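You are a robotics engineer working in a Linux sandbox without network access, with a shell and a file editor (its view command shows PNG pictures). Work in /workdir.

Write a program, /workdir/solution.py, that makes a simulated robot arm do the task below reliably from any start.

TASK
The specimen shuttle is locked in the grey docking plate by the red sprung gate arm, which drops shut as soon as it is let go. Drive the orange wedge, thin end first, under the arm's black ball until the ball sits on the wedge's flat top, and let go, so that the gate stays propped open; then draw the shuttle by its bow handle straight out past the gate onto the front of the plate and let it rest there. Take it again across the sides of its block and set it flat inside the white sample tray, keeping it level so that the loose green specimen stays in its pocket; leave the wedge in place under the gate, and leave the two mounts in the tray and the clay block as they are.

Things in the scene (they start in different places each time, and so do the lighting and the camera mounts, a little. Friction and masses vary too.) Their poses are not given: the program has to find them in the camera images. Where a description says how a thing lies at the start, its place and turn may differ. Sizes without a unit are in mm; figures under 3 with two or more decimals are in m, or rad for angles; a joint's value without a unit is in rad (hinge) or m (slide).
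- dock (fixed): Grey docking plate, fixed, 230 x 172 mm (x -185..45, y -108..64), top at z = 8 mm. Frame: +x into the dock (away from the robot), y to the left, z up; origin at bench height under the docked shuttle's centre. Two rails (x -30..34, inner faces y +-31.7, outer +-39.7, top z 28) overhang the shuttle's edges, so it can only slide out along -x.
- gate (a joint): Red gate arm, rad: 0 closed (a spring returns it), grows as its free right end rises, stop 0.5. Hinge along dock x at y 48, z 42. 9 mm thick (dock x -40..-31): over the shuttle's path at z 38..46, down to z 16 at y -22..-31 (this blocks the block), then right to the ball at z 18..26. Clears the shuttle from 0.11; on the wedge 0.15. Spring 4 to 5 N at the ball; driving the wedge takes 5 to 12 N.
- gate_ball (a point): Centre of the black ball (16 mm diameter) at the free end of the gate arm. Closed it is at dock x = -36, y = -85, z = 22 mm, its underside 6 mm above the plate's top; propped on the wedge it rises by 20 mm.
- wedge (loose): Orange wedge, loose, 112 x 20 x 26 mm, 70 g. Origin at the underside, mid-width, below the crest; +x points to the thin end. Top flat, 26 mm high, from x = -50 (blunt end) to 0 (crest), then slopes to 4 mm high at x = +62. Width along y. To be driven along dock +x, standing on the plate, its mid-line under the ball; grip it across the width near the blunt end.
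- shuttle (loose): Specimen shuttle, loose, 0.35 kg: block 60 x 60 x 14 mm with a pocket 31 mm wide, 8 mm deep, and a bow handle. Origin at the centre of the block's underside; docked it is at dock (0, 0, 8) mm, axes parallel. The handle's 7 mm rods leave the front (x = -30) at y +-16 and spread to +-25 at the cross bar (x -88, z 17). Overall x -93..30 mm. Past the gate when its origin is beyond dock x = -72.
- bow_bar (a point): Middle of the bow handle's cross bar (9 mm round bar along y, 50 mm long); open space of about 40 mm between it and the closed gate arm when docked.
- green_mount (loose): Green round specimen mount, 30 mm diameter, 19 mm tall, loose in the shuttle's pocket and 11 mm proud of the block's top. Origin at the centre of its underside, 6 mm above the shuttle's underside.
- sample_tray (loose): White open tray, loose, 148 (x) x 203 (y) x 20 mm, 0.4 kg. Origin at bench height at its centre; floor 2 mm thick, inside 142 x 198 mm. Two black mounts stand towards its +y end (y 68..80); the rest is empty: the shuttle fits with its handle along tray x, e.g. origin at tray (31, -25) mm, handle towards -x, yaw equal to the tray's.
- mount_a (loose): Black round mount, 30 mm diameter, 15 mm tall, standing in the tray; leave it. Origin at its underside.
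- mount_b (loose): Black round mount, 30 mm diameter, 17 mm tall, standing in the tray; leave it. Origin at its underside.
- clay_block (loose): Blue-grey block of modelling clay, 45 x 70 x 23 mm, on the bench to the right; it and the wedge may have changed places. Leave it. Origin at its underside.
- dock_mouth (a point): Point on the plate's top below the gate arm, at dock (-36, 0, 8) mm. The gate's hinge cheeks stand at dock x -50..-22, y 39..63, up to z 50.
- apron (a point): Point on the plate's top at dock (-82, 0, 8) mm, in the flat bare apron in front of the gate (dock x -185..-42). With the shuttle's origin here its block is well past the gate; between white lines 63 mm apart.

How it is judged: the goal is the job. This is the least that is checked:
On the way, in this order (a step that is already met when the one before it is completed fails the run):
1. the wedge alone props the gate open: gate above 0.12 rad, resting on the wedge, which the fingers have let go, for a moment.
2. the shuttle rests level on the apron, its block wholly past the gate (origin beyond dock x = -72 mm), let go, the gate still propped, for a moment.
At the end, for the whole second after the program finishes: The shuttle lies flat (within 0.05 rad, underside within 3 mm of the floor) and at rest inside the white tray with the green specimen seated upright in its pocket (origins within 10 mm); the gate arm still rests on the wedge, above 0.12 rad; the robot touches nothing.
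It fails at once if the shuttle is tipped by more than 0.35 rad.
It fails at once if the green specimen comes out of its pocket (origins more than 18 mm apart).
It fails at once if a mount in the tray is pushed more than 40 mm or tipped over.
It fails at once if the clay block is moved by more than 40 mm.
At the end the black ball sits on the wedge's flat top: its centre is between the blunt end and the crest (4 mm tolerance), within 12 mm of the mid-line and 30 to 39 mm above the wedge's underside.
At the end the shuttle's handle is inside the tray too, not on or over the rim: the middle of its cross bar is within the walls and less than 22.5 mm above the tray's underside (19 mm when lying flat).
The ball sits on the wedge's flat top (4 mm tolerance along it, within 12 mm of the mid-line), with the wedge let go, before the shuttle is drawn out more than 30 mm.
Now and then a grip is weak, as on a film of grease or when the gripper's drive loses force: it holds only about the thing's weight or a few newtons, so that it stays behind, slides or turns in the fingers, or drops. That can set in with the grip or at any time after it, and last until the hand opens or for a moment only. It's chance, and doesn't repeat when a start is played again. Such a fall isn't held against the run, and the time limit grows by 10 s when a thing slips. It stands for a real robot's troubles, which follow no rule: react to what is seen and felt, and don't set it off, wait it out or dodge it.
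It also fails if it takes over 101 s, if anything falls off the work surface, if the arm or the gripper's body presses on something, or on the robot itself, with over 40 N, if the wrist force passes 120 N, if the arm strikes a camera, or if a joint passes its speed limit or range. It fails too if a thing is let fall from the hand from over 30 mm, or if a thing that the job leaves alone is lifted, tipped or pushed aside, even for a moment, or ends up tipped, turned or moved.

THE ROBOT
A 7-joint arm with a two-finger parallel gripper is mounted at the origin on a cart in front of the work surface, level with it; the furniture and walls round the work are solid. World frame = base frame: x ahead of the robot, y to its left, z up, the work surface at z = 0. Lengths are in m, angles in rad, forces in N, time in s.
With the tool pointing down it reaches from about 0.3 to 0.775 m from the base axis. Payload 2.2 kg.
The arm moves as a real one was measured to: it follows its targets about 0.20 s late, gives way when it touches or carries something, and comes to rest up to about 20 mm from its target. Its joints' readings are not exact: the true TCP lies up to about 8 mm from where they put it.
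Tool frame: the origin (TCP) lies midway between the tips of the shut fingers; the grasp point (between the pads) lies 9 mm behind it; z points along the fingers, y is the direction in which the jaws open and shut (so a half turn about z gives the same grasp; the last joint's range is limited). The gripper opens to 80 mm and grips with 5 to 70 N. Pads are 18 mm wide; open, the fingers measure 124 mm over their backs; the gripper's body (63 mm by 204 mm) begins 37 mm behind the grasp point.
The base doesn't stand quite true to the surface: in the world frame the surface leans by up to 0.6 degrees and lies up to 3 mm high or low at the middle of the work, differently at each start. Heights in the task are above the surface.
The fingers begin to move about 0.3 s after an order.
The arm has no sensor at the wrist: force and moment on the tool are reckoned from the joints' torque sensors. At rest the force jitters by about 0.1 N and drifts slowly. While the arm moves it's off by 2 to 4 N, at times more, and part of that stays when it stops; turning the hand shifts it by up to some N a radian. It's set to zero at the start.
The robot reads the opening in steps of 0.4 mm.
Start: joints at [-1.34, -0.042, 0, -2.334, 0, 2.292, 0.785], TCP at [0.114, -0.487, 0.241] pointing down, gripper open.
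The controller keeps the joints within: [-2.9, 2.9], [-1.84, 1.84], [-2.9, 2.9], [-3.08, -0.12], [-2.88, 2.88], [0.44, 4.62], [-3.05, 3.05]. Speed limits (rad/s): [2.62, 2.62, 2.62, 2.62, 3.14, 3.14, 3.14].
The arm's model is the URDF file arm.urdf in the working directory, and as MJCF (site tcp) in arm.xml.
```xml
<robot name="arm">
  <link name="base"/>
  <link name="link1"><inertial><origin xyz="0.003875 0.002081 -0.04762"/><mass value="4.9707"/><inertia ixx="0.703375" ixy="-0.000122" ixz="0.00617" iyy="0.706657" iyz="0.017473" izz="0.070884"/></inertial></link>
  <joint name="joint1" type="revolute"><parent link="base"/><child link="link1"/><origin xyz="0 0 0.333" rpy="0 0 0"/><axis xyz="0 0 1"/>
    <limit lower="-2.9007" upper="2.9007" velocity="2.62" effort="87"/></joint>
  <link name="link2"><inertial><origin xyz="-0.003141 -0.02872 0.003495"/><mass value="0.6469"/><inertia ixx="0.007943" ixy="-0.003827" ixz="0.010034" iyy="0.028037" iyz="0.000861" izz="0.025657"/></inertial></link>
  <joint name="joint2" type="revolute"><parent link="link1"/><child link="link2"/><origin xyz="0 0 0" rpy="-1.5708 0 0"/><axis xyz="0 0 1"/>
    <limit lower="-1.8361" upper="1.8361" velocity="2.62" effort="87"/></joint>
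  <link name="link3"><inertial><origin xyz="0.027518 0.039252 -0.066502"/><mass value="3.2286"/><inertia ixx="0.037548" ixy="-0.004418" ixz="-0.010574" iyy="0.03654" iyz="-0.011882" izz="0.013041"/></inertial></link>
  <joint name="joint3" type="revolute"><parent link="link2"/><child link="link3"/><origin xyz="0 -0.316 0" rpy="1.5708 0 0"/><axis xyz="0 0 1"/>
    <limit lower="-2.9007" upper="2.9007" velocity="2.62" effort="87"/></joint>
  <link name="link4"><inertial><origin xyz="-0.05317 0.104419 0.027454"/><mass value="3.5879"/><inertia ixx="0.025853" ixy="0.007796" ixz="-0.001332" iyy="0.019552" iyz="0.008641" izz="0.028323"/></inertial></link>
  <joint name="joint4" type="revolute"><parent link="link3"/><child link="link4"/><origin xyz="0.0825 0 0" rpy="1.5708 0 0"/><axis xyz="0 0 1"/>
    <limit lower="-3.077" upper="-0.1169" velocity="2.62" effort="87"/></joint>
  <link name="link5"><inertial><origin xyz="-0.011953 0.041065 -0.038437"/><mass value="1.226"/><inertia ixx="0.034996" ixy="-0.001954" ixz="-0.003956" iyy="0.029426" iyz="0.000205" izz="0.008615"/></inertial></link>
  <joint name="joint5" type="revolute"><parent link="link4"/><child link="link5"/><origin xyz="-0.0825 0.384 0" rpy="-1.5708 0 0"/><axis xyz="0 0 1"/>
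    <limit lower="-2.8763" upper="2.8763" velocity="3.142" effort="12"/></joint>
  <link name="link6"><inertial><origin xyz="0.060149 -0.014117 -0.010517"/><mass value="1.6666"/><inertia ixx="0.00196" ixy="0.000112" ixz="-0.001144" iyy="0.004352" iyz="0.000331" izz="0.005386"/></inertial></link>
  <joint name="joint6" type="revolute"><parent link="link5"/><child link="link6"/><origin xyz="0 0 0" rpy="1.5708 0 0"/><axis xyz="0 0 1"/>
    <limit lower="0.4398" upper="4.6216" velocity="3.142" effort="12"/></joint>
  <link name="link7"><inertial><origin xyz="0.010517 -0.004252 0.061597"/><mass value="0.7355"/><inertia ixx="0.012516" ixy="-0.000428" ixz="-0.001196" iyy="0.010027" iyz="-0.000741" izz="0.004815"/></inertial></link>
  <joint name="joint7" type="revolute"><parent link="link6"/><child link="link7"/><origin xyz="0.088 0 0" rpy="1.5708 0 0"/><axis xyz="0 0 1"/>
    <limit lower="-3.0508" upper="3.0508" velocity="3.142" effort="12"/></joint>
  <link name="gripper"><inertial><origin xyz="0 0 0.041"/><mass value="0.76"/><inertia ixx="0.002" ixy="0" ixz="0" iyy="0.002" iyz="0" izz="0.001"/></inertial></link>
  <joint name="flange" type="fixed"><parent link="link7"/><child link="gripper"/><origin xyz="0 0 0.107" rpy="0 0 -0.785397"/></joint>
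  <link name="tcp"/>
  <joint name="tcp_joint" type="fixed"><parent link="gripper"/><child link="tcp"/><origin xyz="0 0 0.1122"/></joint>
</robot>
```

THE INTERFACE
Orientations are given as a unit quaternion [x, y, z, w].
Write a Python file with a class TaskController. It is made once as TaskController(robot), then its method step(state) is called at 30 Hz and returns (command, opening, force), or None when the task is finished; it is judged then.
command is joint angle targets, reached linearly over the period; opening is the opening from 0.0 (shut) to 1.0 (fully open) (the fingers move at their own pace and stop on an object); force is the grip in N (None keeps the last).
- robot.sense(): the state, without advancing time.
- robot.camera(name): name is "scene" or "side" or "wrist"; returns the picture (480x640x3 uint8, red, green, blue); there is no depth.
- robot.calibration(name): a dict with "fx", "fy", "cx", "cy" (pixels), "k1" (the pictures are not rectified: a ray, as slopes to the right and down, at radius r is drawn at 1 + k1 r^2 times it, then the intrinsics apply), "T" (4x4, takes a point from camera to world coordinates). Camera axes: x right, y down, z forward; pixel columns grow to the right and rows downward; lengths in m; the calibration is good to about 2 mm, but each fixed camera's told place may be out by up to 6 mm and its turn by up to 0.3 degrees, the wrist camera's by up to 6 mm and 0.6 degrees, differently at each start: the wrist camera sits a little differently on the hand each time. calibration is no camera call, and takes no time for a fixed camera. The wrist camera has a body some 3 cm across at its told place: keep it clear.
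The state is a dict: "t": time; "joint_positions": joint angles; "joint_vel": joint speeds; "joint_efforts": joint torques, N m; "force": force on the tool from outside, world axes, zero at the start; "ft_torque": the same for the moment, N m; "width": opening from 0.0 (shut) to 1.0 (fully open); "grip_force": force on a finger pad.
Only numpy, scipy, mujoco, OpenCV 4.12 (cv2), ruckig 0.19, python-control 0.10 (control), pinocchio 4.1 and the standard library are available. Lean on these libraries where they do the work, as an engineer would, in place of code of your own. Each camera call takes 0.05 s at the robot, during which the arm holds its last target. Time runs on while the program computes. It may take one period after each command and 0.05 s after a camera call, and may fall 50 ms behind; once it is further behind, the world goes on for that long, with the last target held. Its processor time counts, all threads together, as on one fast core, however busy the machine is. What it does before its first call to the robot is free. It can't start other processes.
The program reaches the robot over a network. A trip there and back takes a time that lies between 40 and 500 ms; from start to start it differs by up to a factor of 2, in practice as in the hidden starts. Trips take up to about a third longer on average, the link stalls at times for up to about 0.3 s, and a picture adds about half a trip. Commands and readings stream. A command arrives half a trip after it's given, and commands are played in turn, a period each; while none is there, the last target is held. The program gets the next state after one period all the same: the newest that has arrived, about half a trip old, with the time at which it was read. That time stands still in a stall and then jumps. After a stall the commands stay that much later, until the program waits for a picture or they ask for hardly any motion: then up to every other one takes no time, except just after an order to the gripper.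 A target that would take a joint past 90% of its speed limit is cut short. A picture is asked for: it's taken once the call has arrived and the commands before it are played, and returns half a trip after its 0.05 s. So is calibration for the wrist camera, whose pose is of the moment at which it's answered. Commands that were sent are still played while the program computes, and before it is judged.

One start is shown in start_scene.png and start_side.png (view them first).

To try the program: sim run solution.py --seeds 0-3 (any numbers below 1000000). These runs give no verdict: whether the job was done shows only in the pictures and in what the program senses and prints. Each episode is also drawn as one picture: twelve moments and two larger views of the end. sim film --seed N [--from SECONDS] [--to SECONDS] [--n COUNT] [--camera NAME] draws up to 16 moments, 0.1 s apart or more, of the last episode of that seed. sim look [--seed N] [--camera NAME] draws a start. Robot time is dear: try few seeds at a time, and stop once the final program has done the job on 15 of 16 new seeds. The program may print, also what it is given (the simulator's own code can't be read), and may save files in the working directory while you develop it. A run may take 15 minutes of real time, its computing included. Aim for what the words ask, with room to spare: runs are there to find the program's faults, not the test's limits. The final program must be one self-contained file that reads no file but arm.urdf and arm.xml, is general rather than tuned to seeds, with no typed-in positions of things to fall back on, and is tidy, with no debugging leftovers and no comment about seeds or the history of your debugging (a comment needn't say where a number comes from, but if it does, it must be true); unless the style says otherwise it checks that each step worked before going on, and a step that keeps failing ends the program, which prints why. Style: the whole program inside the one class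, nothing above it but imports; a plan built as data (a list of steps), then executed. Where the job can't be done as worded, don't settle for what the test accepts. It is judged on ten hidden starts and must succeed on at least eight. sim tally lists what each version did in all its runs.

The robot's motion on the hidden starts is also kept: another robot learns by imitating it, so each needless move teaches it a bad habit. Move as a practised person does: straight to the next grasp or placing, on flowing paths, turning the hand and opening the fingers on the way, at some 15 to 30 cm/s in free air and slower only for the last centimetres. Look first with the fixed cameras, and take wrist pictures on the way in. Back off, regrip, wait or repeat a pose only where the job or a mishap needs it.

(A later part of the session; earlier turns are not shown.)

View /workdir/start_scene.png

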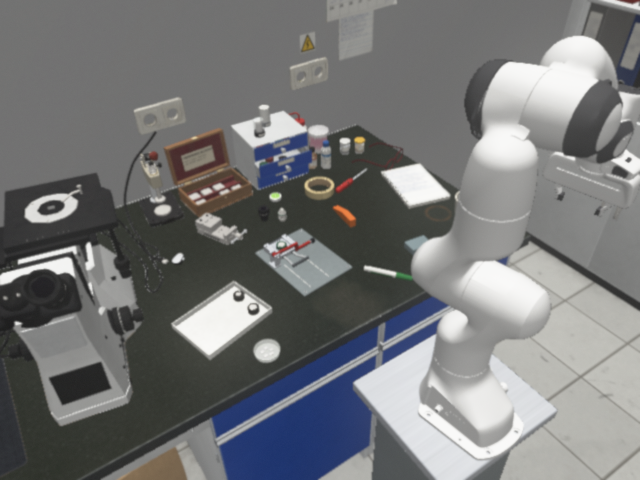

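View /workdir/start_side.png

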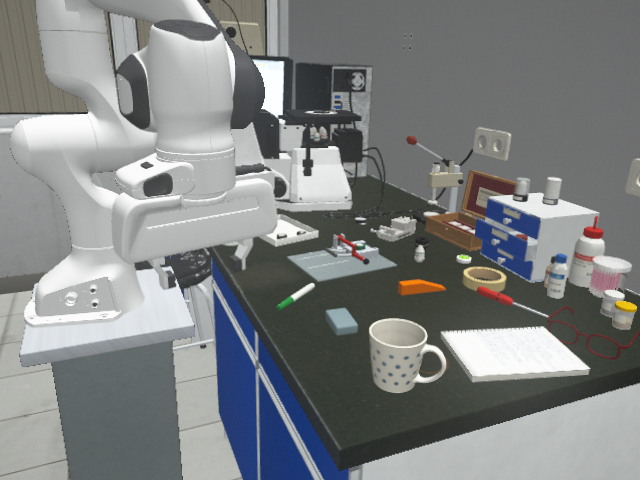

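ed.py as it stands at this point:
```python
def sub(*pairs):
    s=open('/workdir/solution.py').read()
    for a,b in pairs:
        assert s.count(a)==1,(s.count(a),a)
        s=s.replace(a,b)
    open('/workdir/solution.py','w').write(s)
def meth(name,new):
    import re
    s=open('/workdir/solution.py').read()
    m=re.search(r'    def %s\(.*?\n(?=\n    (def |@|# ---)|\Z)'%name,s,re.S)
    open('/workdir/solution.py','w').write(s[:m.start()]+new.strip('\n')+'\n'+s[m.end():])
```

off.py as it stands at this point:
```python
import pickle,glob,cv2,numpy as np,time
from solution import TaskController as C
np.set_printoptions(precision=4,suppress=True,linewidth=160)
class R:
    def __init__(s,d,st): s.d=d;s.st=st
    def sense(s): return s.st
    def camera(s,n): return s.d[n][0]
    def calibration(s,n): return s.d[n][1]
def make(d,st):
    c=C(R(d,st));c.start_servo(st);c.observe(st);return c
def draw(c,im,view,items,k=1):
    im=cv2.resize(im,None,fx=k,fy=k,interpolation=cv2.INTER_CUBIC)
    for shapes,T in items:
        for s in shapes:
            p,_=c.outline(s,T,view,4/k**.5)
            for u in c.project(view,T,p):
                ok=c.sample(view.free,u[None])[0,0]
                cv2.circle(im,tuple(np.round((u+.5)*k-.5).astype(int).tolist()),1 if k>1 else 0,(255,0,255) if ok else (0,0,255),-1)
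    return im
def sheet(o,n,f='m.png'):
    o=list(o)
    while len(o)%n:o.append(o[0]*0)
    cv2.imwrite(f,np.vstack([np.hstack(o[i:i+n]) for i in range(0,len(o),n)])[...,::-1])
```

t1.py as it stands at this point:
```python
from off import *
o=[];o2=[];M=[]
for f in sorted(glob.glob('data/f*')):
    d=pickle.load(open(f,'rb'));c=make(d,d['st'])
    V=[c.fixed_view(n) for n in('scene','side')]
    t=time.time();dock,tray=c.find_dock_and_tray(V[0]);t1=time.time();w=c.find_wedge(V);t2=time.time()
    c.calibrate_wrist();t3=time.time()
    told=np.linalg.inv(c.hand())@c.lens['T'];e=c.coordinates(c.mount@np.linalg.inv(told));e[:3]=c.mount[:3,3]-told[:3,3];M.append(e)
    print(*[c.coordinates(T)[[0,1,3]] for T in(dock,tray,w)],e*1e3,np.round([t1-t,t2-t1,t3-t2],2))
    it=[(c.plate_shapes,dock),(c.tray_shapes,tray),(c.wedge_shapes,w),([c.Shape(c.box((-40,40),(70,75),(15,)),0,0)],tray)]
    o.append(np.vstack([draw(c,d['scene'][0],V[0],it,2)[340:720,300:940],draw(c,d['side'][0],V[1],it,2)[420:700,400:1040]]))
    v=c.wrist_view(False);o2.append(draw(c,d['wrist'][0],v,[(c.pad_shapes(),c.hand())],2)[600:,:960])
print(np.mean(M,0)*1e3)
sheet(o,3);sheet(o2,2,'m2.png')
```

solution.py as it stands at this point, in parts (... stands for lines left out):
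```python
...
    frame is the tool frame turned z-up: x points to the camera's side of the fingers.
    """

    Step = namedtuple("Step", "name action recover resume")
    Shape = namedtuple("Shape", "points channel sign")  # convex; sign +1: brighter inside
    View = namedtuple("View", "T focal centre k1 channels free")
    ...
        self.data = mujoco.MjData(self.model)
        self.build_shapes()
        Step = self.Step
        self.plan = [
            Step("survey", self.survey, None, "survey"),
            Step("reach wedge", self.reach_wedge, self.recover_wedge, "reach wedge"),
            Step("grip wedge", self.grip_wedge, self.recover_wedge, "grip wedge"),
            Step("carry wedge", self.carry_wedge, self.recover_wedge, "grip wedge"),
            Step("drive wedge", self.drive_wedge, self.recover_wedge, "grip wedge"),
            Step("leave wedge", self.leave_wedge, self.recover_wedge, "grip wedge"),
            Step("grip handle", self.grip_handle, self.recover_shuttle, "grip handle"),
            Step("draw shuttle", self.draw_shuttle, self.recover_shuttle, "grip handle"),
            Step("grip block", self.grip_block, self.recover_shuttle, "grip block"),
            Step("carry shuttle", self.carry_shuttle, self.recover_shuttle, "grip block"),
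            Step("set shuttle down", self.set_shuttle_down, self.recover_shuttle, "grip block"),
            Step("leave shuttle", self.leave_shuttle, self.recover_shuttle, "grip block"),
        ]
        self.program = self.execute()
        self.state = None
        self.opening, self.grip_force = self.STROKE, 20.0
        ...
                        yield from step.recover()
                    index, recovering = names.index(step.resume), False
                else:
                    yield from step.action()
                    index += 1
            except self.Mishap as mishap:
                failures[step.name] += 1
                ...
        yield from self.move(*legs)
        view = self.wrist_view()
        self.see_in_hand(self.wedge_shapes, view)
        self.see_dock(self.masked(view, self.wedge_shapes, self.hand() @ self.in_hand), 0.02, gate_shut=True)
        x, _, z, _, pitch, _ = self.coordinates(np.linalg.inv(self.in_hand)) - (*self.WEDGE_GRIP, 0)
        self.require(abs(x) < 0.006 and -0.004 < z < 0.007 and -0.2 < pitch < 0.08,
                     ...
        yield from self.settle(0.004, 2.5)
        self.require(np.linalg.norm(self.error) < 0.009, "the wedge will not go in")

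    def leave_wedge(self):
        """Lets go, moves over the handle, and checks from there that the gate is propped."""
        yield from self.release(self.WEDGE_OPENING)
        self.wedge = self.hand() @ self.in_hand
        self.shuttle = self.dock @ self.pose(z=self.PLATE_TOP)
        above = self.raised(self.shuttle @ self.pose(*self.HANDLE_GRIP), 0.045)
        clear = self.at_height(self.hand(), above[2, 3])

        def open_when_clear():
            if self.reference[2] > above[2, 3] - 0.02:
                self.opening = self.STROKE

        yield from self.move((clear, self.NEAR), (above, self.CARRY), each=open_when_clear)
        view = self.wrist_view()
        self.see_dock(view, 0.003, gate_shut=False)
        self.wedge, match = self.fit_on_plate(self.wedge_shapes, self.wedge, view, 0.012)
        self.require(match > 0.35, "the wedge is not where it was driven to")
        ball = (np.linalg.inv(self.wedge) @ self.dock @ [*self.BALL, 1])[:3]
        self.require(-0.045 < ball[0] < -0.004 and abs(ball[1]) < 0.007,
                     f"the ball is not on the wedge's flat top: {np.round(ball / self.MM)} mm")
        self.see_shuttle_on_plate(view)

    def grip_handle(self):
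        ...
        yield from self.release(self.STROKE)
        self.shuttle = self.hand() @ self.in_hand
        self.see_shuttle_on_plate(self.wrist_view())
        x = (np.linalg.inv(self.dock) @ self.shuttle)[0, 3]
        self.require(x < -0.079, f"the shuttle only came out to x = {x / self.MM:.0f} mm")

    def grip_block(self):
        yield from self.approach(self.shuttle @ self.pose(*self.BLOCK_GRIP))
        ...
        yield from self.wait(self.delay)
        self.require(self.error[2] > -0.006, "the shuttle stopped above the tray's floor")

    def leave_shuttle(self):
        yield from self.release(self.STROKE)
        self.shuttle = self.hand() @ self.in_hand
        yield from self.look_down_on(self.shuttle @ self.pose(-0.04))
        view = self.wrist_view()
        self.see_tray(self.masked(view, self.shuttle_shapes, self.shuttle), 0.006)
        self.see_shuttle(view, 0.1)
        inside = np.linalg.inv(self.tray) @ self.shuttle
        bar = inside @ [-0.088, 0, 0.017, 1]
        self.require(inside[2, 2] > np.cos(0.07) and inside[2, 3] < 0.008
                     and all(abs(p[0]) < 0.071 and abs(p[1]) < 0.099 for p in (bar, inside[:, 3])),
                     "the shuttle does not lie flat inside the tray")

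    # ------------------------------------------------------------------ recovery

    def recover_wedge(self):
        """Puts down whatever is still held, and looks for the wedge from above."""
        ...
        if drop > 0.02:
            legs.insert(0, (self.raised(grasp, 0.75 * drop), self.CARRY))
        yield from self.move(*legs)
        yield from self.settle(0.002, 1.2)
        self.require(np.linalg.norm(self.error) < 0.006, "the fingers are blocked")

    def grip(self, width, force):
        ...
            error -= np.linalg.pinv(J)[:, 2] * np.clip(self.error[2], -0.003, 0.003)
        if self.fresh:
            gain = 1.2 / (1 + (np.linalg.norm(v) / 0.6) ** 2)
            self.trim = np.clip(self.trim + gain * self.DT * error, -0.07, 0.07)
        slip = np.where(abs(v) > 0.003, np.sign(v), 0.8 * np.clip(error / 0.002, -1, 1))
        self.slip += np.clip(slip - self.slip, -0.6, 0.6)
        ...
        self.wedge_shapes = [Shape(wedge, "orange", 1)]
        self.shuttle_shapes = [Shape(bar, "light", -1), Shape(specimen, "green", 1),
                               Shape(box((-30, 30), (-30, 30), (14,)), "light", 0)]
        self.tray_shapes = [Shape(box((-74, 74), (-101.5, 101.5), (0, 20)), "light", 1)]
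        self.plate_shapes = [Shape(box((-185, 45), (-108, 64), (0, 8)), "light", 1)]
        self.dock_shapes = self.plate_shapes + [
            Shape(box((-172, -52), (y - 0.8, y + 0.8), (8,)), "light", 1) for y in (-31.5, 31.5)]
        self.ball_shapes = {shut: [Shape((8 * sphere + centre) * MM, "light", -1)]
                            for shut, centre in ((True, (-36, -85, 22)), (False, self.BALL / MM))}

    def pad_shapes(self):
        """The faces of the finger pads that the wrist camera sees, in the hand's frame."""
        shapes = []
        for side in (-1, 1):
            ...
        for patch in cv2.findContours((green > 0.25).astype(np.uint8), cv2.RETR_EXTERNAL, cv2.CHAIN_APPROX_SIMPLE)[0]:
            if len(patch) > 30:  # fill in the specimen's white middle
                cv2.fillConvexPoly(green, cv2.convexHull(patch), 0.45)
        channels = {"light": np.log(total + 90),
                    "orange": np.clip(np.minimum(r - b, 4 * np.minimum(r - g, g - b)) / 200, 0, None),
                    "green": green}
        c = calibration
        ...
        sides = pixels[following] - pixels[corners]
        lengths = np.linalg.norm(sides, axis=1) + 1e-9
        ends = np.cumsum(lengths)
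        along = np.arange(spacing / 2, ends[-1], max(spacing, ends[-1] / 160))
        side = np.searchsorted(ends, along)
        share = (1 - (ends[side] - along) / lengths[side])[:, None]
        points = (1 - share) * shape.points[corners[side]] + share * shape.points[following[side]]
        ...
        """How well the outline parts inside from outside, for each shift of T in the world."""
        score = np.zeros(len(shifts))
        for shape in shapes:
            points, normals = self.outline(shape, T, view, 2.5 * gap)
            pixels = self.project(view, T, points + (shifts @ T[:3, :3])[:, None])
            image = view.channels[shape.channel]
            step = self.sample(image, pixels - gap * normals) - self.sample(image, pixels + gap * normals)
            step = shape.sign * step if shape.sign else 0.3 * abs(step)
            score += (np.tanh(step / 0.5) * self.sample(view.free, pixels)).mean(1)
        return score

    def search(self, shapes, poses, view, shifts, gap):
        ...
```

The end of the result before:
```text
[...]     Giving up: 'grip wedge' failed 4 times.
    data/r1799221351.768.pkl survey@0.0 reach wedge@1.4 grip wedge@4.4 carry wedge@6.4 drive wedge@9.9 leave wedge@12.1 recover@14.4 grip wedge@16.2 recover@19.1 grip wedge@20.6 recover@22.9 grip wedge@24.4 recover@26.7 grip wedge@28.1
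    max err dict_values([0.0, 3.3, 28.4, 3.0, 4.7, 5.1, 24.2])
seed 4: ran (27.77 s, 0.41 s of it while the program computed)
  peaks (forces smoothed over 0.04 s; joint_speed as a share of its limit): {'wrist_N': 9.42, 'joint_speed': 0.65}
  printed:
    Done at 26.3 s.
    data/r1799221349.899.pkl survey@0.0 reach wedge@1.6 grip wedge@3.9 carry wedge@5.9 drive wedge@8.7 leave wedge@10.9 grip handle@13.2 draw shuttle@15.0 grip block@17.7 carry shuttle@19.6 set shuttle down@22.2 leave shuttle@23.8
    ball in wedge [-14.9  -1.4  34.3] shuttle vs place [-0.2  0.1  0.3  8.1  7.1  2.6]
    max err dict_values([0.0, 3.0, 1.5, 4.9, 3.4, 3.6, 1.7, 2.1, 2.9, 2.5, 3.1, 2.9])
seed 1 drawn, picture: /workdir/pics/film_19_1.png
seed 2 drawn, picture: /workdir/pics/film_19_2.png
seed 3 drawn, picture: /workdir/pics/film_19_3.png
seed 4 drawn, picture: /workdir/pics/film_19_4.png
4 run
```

```bash
cd /workdir; python show.py data/r1799221347.563.pkl; cp m.png m2.png; python show.py data/r1799221351.768.pkl
```

View /workdir/m.png

View /workdir/m2.png

```text
data/r1799221347.563.pkl 0.255
0.9 survey 4 light [  116.2535  -481.8614   240.3289 -1337.8412     7.6528     3.3496] 0.91
0.9 survey 1 light [592.9333 273.7582   5.0401 290.5354  -0.0002  -0.    ] 1.0
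0.9 survey 1 light [659.548  -25.4264   5.0401 104.2672   0.0001   0.0003] 0.97
0.9 survey 1 orange [  523.0626  -236.2234     0.0003 -1416.1684    -0.        -0.    ] 1.0
0.9 survey 1 orange [  523.614   -248.9893    -0.0008 -1425.7242    -0.        -0.    ] 0.89
3.8 reach wedge 1 orange [  527.7448  -244.6311     5.0401 -1431.5937    -1.1108     1.8207] 0.99
3.8 reach wedge 1 orange [  527.8868  -244.3783     3.6221 -1437.8543   -50.4329    -4.0405] 0.99
3.8 reach wedge 1 orange [  527.8935  -244.3577     3.4864 -1438.428    -55.5431    -5.2109] 0.99
8.2 carry wedge 1 orange [ 543.5233 -124.784    22.8306  138.571     2.643    -8.418 ] 1.0
8.2 carry wedge 4 light [653.6857 -31.0077   1.9571 119.3634  -0.4751   1.2987] 0.93
12.5 leave wedge 4 light [649.8162 -33.5986   1.7334 112.3974  -1.3143  -4.1859] 0.64
12.5 leave wedge 1 orange [ 645.1938 -118.9919    9.8849  125.1934   -1.6997   -4.7473] 0.81
12.5 leave wedge 2 light [659.6119 -32.4495   9.942  111.3481  -0.7286  -4.5012] 0.82
16.7 draw shuttle 2 green [560.6299 -42.5121  10.5302 129.4152  -0.4961  -2.7295] 0.85
21.2 carry shuttle 3 light [629.5698 259.0376  38.3921 292.0089  -1.3458   1.4069] 0.78
21.2 carry shuttle 3 light [629.9977 259.2172  37.9629 290.8232 -24.9047   1.5715] 0.79
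21.2 carry shuttle 3 light [630.0828 259.2343  37.9514 290.4124 -28.0912   1.7386] 0.8
21.2 carry shuttle 1 light [595.7817 270.4735   4.9519 291.192   -0.4196   0.2271] 1.0
24.6 leave shuttle 1 light [595.0816 275.3606   1.2078 292.0242  -2.3807  -4.9676] 0.91
24.6 leave shuttle 3 light [633.9174 253.7281   3.9618 291.9168   1.276   -0.6424] 0.88
24.6 leave shuttle 3 light [634.0618 253.6161   4.3438 293.2824  -1.1797 -13.188 ] 0.85
24.6 leave shuttle 3 light [634.0608 253.6109   4.3436 293.1828  -1.1018 -13.3592] 0.85
data/r1799221351.768.pkl 0.32169999999999993
1.1 survey 4 light [  112.7636  -485.6682   241.7601 -1338.0883     7.808      3.1998] 0.89
1.1 survey 1 light [ 512.8876  347.6972    0.0007 2127.9576    0.0003   -0.0003] 1.0
1.1 survey 1 light [632.7562  14.9236  -0.7516  13.0257  -0.0002   0.0001] 0.95
1.1 survey 1 orange [ 489.2626 -238.03     -0.0002 2590.2429    0.       -0.    ] 1.0
1.1 survey 1 orange [ 481.5705 -248.2697   -0.0009 2592.0365   -0.0001   -0.    ] 1.0
4.4 reach wedge 1 orange [ 488.1391 -246.7748   -0.7516 2575.5998   -0.4622    1.4621] 1.0
4.4 reach wedge 1 orange [ 488.1385 -246.8797   -0.9958 2573.4609  -11.5647    5.3585] 1.0
4.4 reach wedge 1 orange [ 488.1523 -246.9006   -1.1247 2573.094   -16.3729    4.2212] 1.0
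9.9 carry wedge 1 orange [511.0999 -72.005   17.2768  -3.9835   3.6509   4.5217] 1.0
9.9 carry wedge 4 light [649.131   15.525    1.0639  30.935   -4.6231   0.574 ] 0.93
14.4 leave wedge 4 light [630.1744  12.7183   1.3683  20.3888 -11.2648  -1.1482] 0.73
14.4 leave wedge 1 orange [629.7662 -72.1676   9.2958  29.6632 -11.5604  -1.7396] 0.82
14.4 leave wedge 2 light [646.5634  23.6033   9.5913  17.3099 -11.1897  -1.1345] 0.04
16.2 recover 1 orange [630.4179 -71.0766  11.5717  41.6834  -1.6183   4.3341] 0.96
16.2 recover 1 orange [630.2239 -70.8668  10.6052  36.7614 -51.127   13.3473] 0.97
16.2 recover 1 orange [630.1993 -70.866   10.4963  36.5235 -56.1307  12.5495] 0.97
20.6 recover 1 orange [630.3147 -70.6597  11.2563  45.8128  -1.4241   4.7306] 0.95
20.6 recover 1 orange [630.0202 -70.4748  10.8679  37.6593 -46.3982  15.2693] 0.95
20.6 recover 1 orange [630.0235 -70.483   10.8924  36.4673 -53.564   14.8694] 0.96
24.4 recover 1 orange [631.6222 -71.3048  14.397   42.698   -1.322    2.2721] 0.96
24.4 recover 1 orange [631.0533 -71.2795  13.3049  38.7553 -61.312   -4.4401] 0.96
24.4 recover 1 orange [631.0137 -71.2836  13.2315  38.3915 -66.0651  -5.3334] 0.96
28.1 recover 1 orange [631.4606 -71.0902  12.1281  44.6522  -1.6047   5.0403] 0.94
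28.1 recover 1 orange [631.0623 -70.9044  11.5164  35.9703 -52.3962  12.2891] 0.96
28.1 recover 1 orange [630.969  -70.8987  11.3732  34.7302 -61.9983  10.6701] 0.96
```

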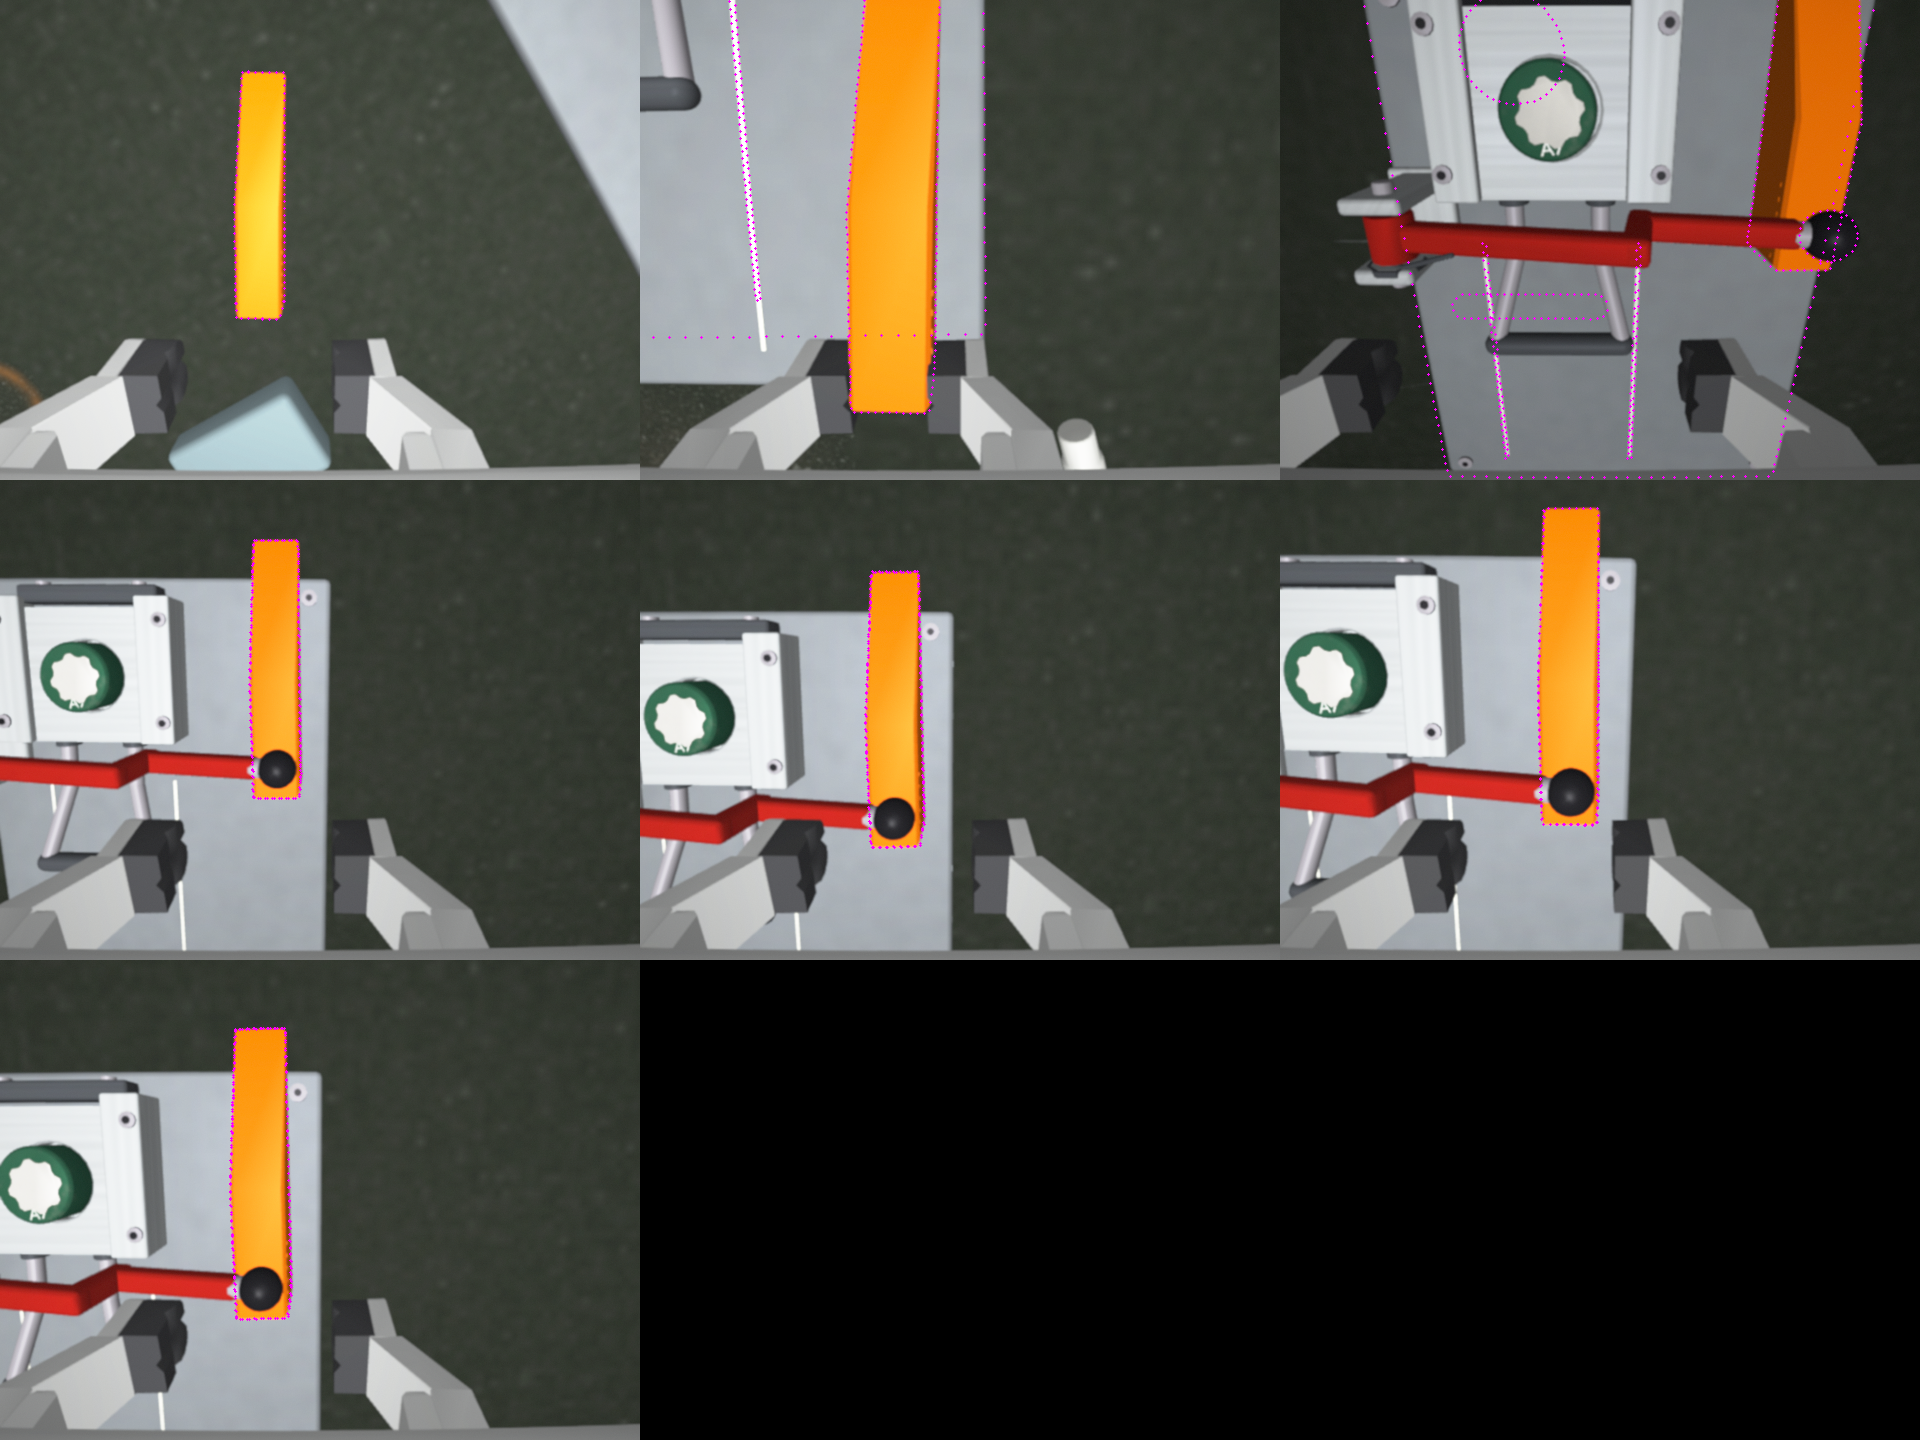

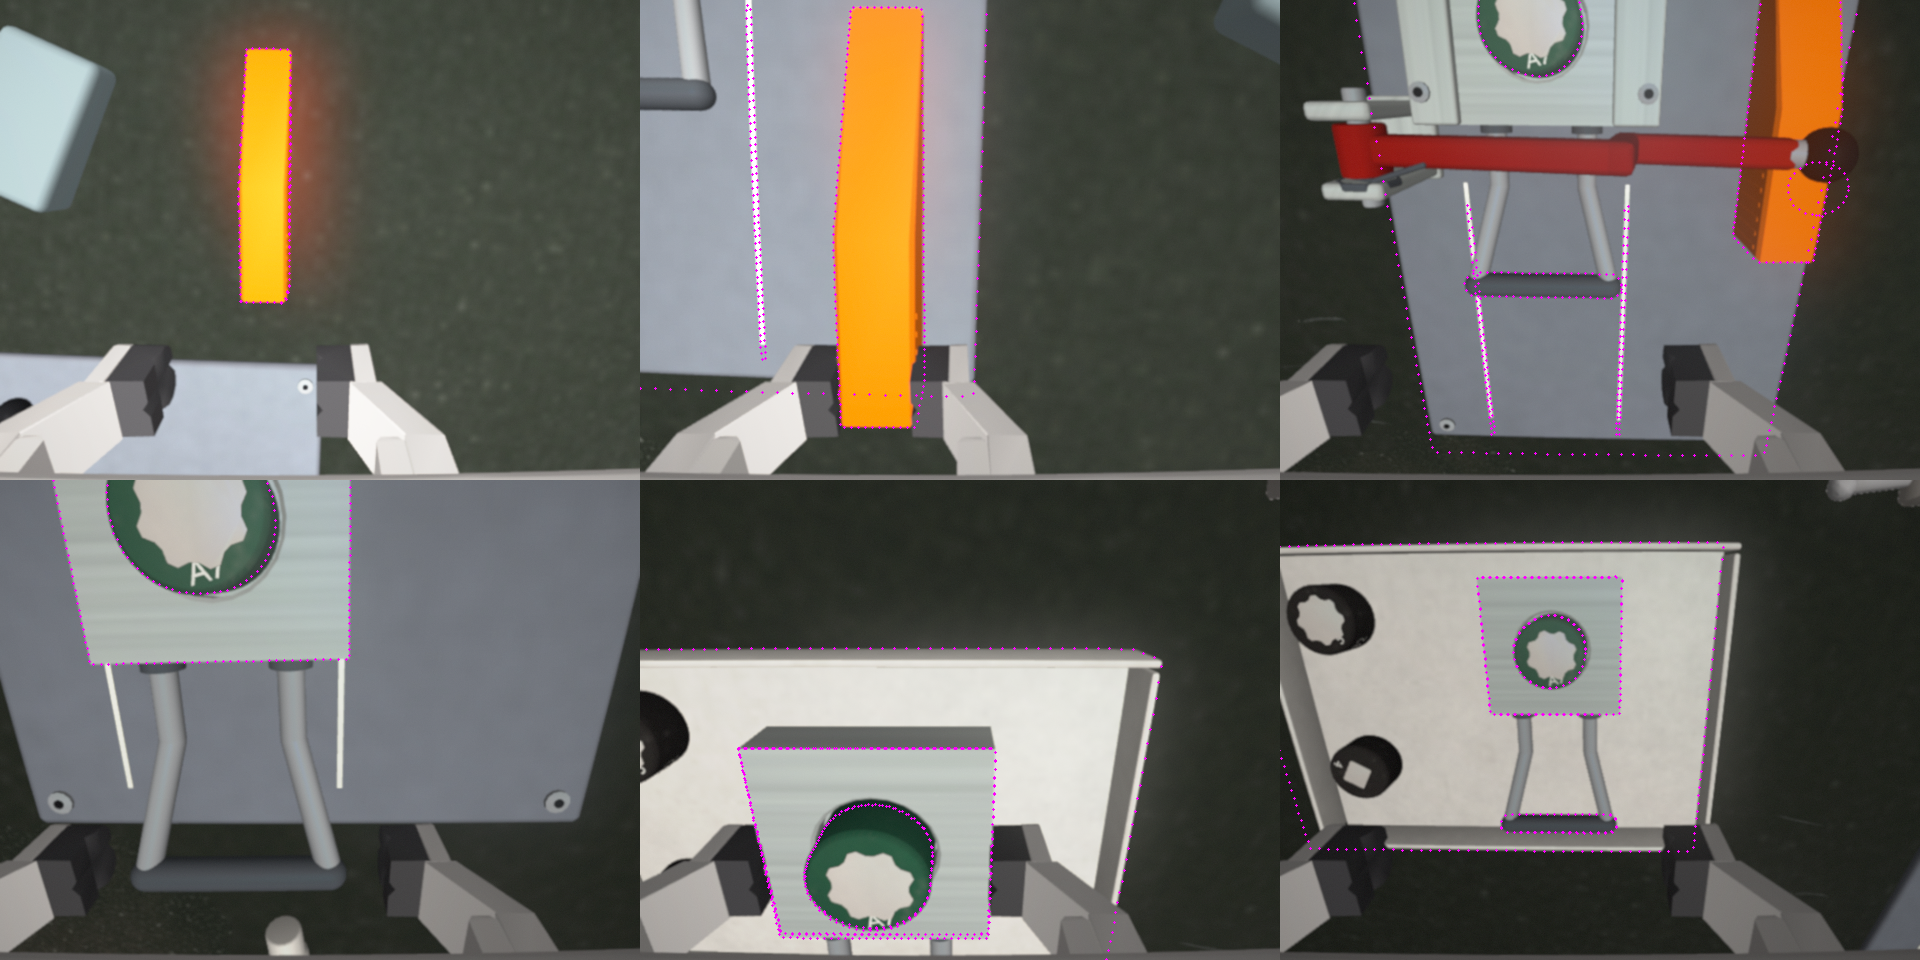

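```bash
cd /workdir; python - <<'E'
from ed import *
s=open('solution.py').read()
a=s.index("        self.plan = [");b=s.index("        self.program =")
s=s[:a]+'''        wedge, shuttle = self.recover_wedge, self.recover_shuttle
        self.plan = [
            # name, action, skipped if, recovery after a mishap, step to resume at
            Step("survey", self.survey, None, None, "survey"),
            Step("reach wedge", self.reach_wedge, None, wedge, "grip wedge"),
            Step("grip wedge", self.grip_wedge, self.gate_propped, wedge, "grip wedge"),
            Step("carry wedge", self.carry_wedge, self.gate_propped, wedge, "grip wedge"),
            Step("drive wedge", self.drive_wedge, self.gate_propped, wedge, "grip wedge"),
            Step("leave wedge", self.leave_wedge, None, wedge, "grip wedge"),
            Step("grip handle", self.grip_handle, self.shuttle_out, shuttle, "grip handle"),
            Step("draw shuttle", self.draw_shuttle, self.shuttle_out, shuttle, "grip handle"),
            Step("grip block", self.grip_block, self.shuttle_in_tray, shuttle, "grip block"),
            Step("carry shuttle", self.carry_shuttle, self.shuttle_in_tray, shuttle, "grip block"),
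            Step("set shuttle down", self.set_shuttle_down, self.shuttle_in_tray, shuttle, "grip block"),
            Step("leave shuttle", self.leave_shuttle, None, shuttle, "grip block"),
        ]
'''+s[b:]
a=s.index("        self.dock_shapes =");b=s.index("\n    def pad_shapes")
s=s[:a]+'''        lines = [Shape(box((-172, -52), (y - 0.8, y + 0.8), (8,)), "light", 1) for y in (-31.5, 31.5)]
        docked = [shape._replace(points=shape.points + [0, 0, self.PLATE_TOP]) for shape in self.shuttle_shapes[:2]]
        self.dock_shapes = self.plate_shapes + lines + docked
'''+s[b:]
open('solution.py','w').write(s)
sub(('"name action recover resume"','"name action done recover resume"'),
("""                    yield from step.action()
""","""                    if not (step.done and step.done()):
                        yield from step.action()
"""),
("(0, 20)), \"light\", 1)]","(0, 20)), \"solid\", 1)]"),
("""        channels = {"light": np.log(total + 90),
""","""        light = np.log(total + 90)
        channels = {"light": light,
                    "solid": np.clip(light - np.percentile(light[::4, ::4], 15) - 0.2, 0, 0.6),  # not bench
"""),
("0.02, gate_shut=True)","0.02)"),
("""    # ------------------------------------------------------------------ recovery
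""","""    # ------------------------------------------------------------------ what has been seen to be done

    def gate_propped(self):
        x, y, z, _ = np.linalg.inv(self.wedge) @ self.dock @ [*self.BALL, 1]
        return -0.047 < x < -0.004 and abs(y) < 0.007 and abs(z - 0.034) < 0.005

    def shuttle_out(self):
        return (np.linalg.inv(self.dock) @ self.shuttle)[0, 3] < -0.079

    def shuttle_in_tray(self):
        inside = np.linalg.inv(self.tray) @ self.shuttle
        ends = np.vstack([self.box((30,), (-30, 30), (0,)), self.box((-88,), (-25, 25), (17,))])
        ends = ends @ inside[:3, :3].T + inside[:3, 3]
        return inside[2, 2] > np.cos(0.045) and inside[2, 3] < 0.007 and (abs(ends[:, :2]) < (0.071, 0.099)).all()

    # ------------------------------------------------------------------ recovery
"""),
("""        x = (np.linalg.inv(self.dock) @ self.shuttle)[0, 3]
        self.require(x < -0.079, f"the shuttle only came out to x = {x / self.MM:.0f} mm")
""","""        self.require(self.shuttle_out(), "the shuttle did not come out past the gate")
"""),
("""        yield from self.settle(0.002, 1.2)
""","""        yield from self.wait(1.2, until=lambda: not 0.002 < np.linalg.norm(self.error) < 0.008)
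"""),
("gain * self.DT * error,","gain * self.DT * np.clip(error, -0.02, 0.02),"),
("""        along = np.arange(spacing / 2, ends[-1], max(spacing, ends[-1] / 160))
""","""        along = np.arange(min(spacing, ends[-1]) / 2, ends[-1], spacing)
"""),
("""            points, normals = self.outline(shape, T, view, 2.5 * gap)
            pixels""","""            points, normals = self.outline(shape, T, view, 2.5 * gap)
            visible = self.sample(view.free, self.project(view, T, points))[:, 0] > 0
            if not visible.any():
                continue
            points, normals = points[visible], normals[visible]
            pixels"""),
("""            score += (np.tanh(step / 0.5) * self.sample(view.free, pixels)).mean(1)
""","""            seen = self.sample(view.free, pixels)
            score += (np.tanh(step / 0.5) * seen).sum(1) / (seen.sum(1) + 0.2 * len(points) + 5)
"""),
)
meth('leave_wedge','''
    def leave_wedge(self):
        """Lets go, moves over the handle, and checks from there that the gate is propped."""
        if self.held_width:
            yield from self.release(self.WEDGE_OPENING)
            self.wedge = self.hand() @ self.in_hand
        above = self.dock @ self.pose(z=self.PLATE_TOP + 0.045) @ self.pose(*self.HANDLE_GRIP)
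        clear = self.at_height(self.hand(), max(above[2, 3], self.reference[2]))

        def open_when_clear():
            if self.reference[2] > above[2, 3] - 0.02:
                self.opening = self.STROKE

        yield from self.move((clear, self.NEAR), (above, self.CARRY), each=open_when_clear)
        view = self.wrist_view()
        self.see_dock(view, 0.008)
        self.wedge, match = self.fit_on_plate(self.wedge_shapes, self.wedge, view, 0.012)
        self.require(match > 0.4 and self.gate_propped(), "the ball is not on the wedge's flat top")
        self.shuttle = self.dock @ self.pose(z=self.PLATE_TOP)
        self.see_shuttle_on_plate(view)
''')
meth('leave_shuttle','''
    def leave_shuttle(self):
        if self.held_width:
            yield from self.release(self.STROKE)
            self.shuttle = self.hand() @ self.in_hand
            yield from self.look_down_on(self.shuttle @ self.pose(-0.045))
            view = self.wrist_view()
            self.see_tray(self.masked(view, self.shuttle_shapes, self.shuttle), 0.006)
            self.see_shuttle(view, 0.1)
        self.require(self.shuttle_in_tray(), "the shuttle does not lie flat inside the tray")
''')
meth('see_dock','''
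    def see_dock(self, view, span):
        """The dock with the shuttle in it. Its long edges settle the heading, a second pass the rest."""
        pose = self.levelled(self.dock)
        for _ in range(2):
            guess = self.locate(self.dock_shapes, self.levelled(pose), view, span)
            pose, match = self.fit(self.dock_shapes, guess, view, (0.01, 0.01, 0.005, 0.05, 0.008, 0.008), 12)
        self.require(match > 0.5, "the dock is not seen from the wrist")
        self.dock = pose
''')
E
cat > t7.py <<'E'
# replay the sightings of logged runs
from off import *
import sys
o=[];I=np.linalg.inv
for f in sorted(glob.glob('data/r*')):
    log,pics,cal,mount=pickle.load(open(f,'rb'))
    d={n:(im,cal[n]) for n,im,_,_ in pics[:3]};c=make(d,pics[2][2]);list(c.survey());print(f,c.coordinates(c.dock)[[0,1,3]],c.coordinates(c.tray)[[0,1,3]])
    def V(i):
        d['wrist']=(pics[i][1],);c.robot.st=pics[i][2];return c.wrist_view()
    of=c.fit;M=[]
    def fit(*a,**k):
        r=of(*a,**k);M.append(round(float(r[1]),2));return r
    c.fit=fit
    for i,p in enumerate(pics):
        n=p[3][0][0] if p[3] else '';M.clear();t=time.time()
        try:
          if n=='reach wedge': c.see_wedge(V(i));c.dock[2,3]=c.tray[2,3]=c.wedge[2,3];print(' ',n,c.coordinates(c.wedge)*1e3,M)
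          if n=='carry wedge':
            v=V(i);c.in_hand=I(c.pose(*c.WEDGE_GRIP));c.see_in_hand(c.wedge_shapes,v);v=c.masked(v,c.wedge_shapes,c.hand()@c.in_hand);d0=c.dock.copy();R=[]
            for dx,dy in((.012,0),(-.012,0),(0,.012),(0,-.012),(0,0)):
                c.dock=c.pose(dx,dy)@d0;c.see_dock(v,.02);R.append(c.dock[:3,3]*1e3)
            print(' ',n,c.coordinates(c.dock)*1e3,np.ptp(R,axis=0).round(1),M[-1],round(time.time()-t,2));o.append(draw(c,p[1],v,[(c.dock_shapes,c.dock)]))
          if n=='leave wedge':
            v=V(i);c.see_dock(v,.008);print(' ',n,c.coordinates(c.dock)*1e3,M);o.append(draw(c,p[1],v,[(c.dock_shapes,c.dock)]))
          if n in('carry shuttle','leave shuttle'):
            v=V(i);S=[x for x in p[3] if len(x[1])==3][0][3][0];v=c.masked(v,c.shuttle_shapes,S);d0=c.tray.copy();R=[];k=n=='carry shuttle'
            for dx,dy in((.012,0),(-.012,0),(0,.012),(0,-.012),(0,0))[0 if k else 4:]:
                c.tray=c.pose(dx,dy)@d0;c.see_tray(v,.02 if k else .006);R.append(c.tray[:3,3]*1e3)
            print(' ',n,c.coordinates(c.tray)*1e3,np.ptp(R,axis=0).round(1),M[-1]);o.append(draw(c,p[1],v,[(c.tray_shapes,c.tray)]))
        except c.Mishap as e: print('  !!',n,e,M)
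sheet([cv2.resize(x,None,fx=.75,fy=.75,interpolation=cv2.INTER_AREA) for x in o[-20:]],4)
E
python t1.py | cut -c1-140; python t7.py
```

```text
[ 0.6595 -0.0254  0.1043] [0.5934 0.2737 0.2893] [ 0.5231 -0.2362 -1.4162] [ 2.2603 -2.7792 -2.2321 -2.1677 -0.3231 -3.365 ] [0.17 0.13 0.03
[0.6328 0.0149 0.013 ] [ 0.5135  0.3475 -1.0147] [ 0.4893 -0.238   2.5902] [-0.6329  1.4847 -3.6906 -1.9535 -0.4668 -3.1943] [0.15 0.11 0.03
[ 0.6698  0.0334 -0.1045] [ 0.5696  0.2631 -0.0566] [ 0.6573 -0.1906  0.1992] [ 4.5423  1.7455 -0.5815  3.8236 -0.1454  2.2095] [0.16 0.12 0
[ 0.6604 -0.0648 -0.125 ] [0.6129 0.2008 2.7769] [ 0.5499 -0.214  -0.3514] [ 3.01    3.3129 -3.2359 -4.2312 -0.1748 -5.4928] [0.16 0.12 0.03
[ 0.6602 -0.0228 -0.0245] [0.5457 0.2926 0.769 ] [ 0.5191 -0.2122  2.4357] [-0.1793  3.049  -5.4186 -2.5714 -0.819  -3.8234] [0.15 0.12 0.04
[ 0.6149  0.0448 -0.051 ] [0.5277 0.2299 1.5201] [ 0.5141 -0.2029 -0.3919] [-3.9244  2.5228  1.5926  2.6915 -0.3596  1.0078] [0.16 0.13 0.04
[ 0.668  -0.0213 -0.0976] [0.5267 0.2427 2.9398] [ 0.4143 -0.3436 -2.0444] [-0.8665  1.1693  3.5578 -3.5597 -0.8165 -3.4646] [0.16 0.14 0.04
[ 0.6324  0.0415 -0.0739] [0.524  0.3004 0.6032] [ 0.524  -0.2879  2.2929] [-0.0584 -0.6622 -2.3225 -2.7332 -1.216  -3.1104] [0.15 0.13 0.04
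[0.5662 0.0455 0.0646] [0.497  0.2563 0.1309] [ 0.4983 -0.1891 -2.2309] [ 1.3871 -1.1336 -2.4407  4.4849 -0.2971  2.7581] [0.15 0.13 0.04]
[0.5995 0.0279 0.0703] [0.6145 0.2369 1.4921] [ 0.6305 -0.2533 -1.0942] [ 0.3567  3.4407 -2.8235  0.8567  0.545  -0.5899] [0.17 0.12 0.04]
[ 0.6585 -0.0182 -0.0887] [0.5468 0.2436 0.4579] [ 0.5168 -0.3021 -1.7536] [ 3.7014 -2.4154  1.3996 -3.037   0.09   -4.1048] [0.16 0.13 0.03
[ 0.6866 -0.1253 -0.1141] [0.5429 0.2363 3.0743] [ 0.4224 -0.2977  2.7961] [ 4.953   2.4454  0.8044  3.7985 -0.4753  1.9887] [0.15 0.12 0.04
[ 1.2124  1.015  -1.2826 -0.3832 -0.3715 -1.5984]
data/r1799221142.881.pkl [ 0.6604 -0.0648 -0.125 ] [0.6129 0.2008 2.7769]
  reach wedge [ 565.0703 -216.6948    7.735  -325.242     0.0951   -1.8695] [0.99, 1.0, 1.0]
  carry wedge [ 669.6953  -62.4104    6.7388 -109.9702  -13.3404   -3.9725] [0. 0. 0.] 0.95 0.2
  leave wedge [ 668.759   -64.8628    4.6662 -111.4697   -8.148    -9.9017] [0.85, 0.85]
  carry shuttle [ 620.6506  202.9264    6.2269 2788.2755    8.9052    0.0764] [0. 0. 0.] 1.0
data/r1799221346.648.pkl [ 0.6698  0.0334 -0.1045] [ 0.5696  0.2631 -0.0566]
  reach wedge [ 668.6141 -209.5801    5.0932  239.2132    1.0609   -0.227 ] [0.94, 0.98, 0.98]
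  carry wedge [677.9585  25.7117   4.1992 -89.4461 -17.2341  -5.8217] [24.4  2.2  0.7] 0.98 0.19
  leave wedge [677.9321  20.8786   2.6748 -91.8293 -10.825  -10.6564] [0.82, 0.82]
  carry shuttle [576.4966 253.6149   4.9333 -52.5277 -11.157    2.496 ] [0.  0.1 0.2] 1.0
  leave shuttle [578.0116 252.3991   3.7252 -52.2682 -14.9425  -0.7588] [0. 0. 0.] 1.0
data/r1799221347.563.pkl [ 0.6595 -0.0254  0.1043] [0.5934 0.2737 0.2893]
  reach wedge [  527.7432  -244.6312     5.0431 -1431.6059    -1.1095     1.8194] [0.99, 0.99, 0.99]
  carry wedge [658.433  -30.49     2.089  118.9568  -7.5001  -6.6161] [0. 0. 0.] 0.87 0.19
  leave wedge [658.987  -32.6268   0.7289 112.1931  -1.7623 -15.0126] [0.8, 0.8]
  carry shuttle [595.8404 270.1531   4.8239 291.9691  -2.0604   0.833 ] [0.  0.1 0.2] 0.99
  leave shuttle [597.4254 268.2129   1.5182 293.4438  -2.4486 -10.9077] [0. 0. 0.] 1.0
data/r1799221349.899.pkl [ 0.668  -0.0213 -0.0976] [0.5267 0.2427 2.9398]
  reach wedge [  416.8699  -348.9512     8.6452 -2026.2189    -1.7185     3.5604] [0.99, 0.98, 0.98]
  carry wedge [668.8512 -18.388    7.2801 -92.2284 -12.9925  -4.8527] [0. 0. 0.] 0.97 0.18
  leave wedge [669.2302 -21.7143   4.914  -94.7494  -5.9429 -11.9818] [0.84, 0.84]
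  carry shuttle [ 530.9038  242.2183    4.9242 2940.2822    8.3851   -0.0722] [0. 0. 0.] 1.0
  leave shuttle [ 532.3996  242.2096    5.323  2940.1664   10.7298    3.6719] [0. 0. 0.] 0.99
data/r1799221351.768.pkl [0.6328 0.0149 0.013 ] [ 0.5135  0.3475 -1.0147]
  reach wedge [ 488.1387 -246.7739   -0.7466 2575.6186   -0.4636    1.467 ] [1.0, 1.0, 1.0]
  carry wedge [629.5038  14.4558   1.7629  26.6969 -14.3016  -3.5833] [0. 0. 0.] 0.9 0.18
  leave wedge [629.84    12.9655   1.1029  22.1108 -13.8272  -6.4083] [0.77, 0.78]
```

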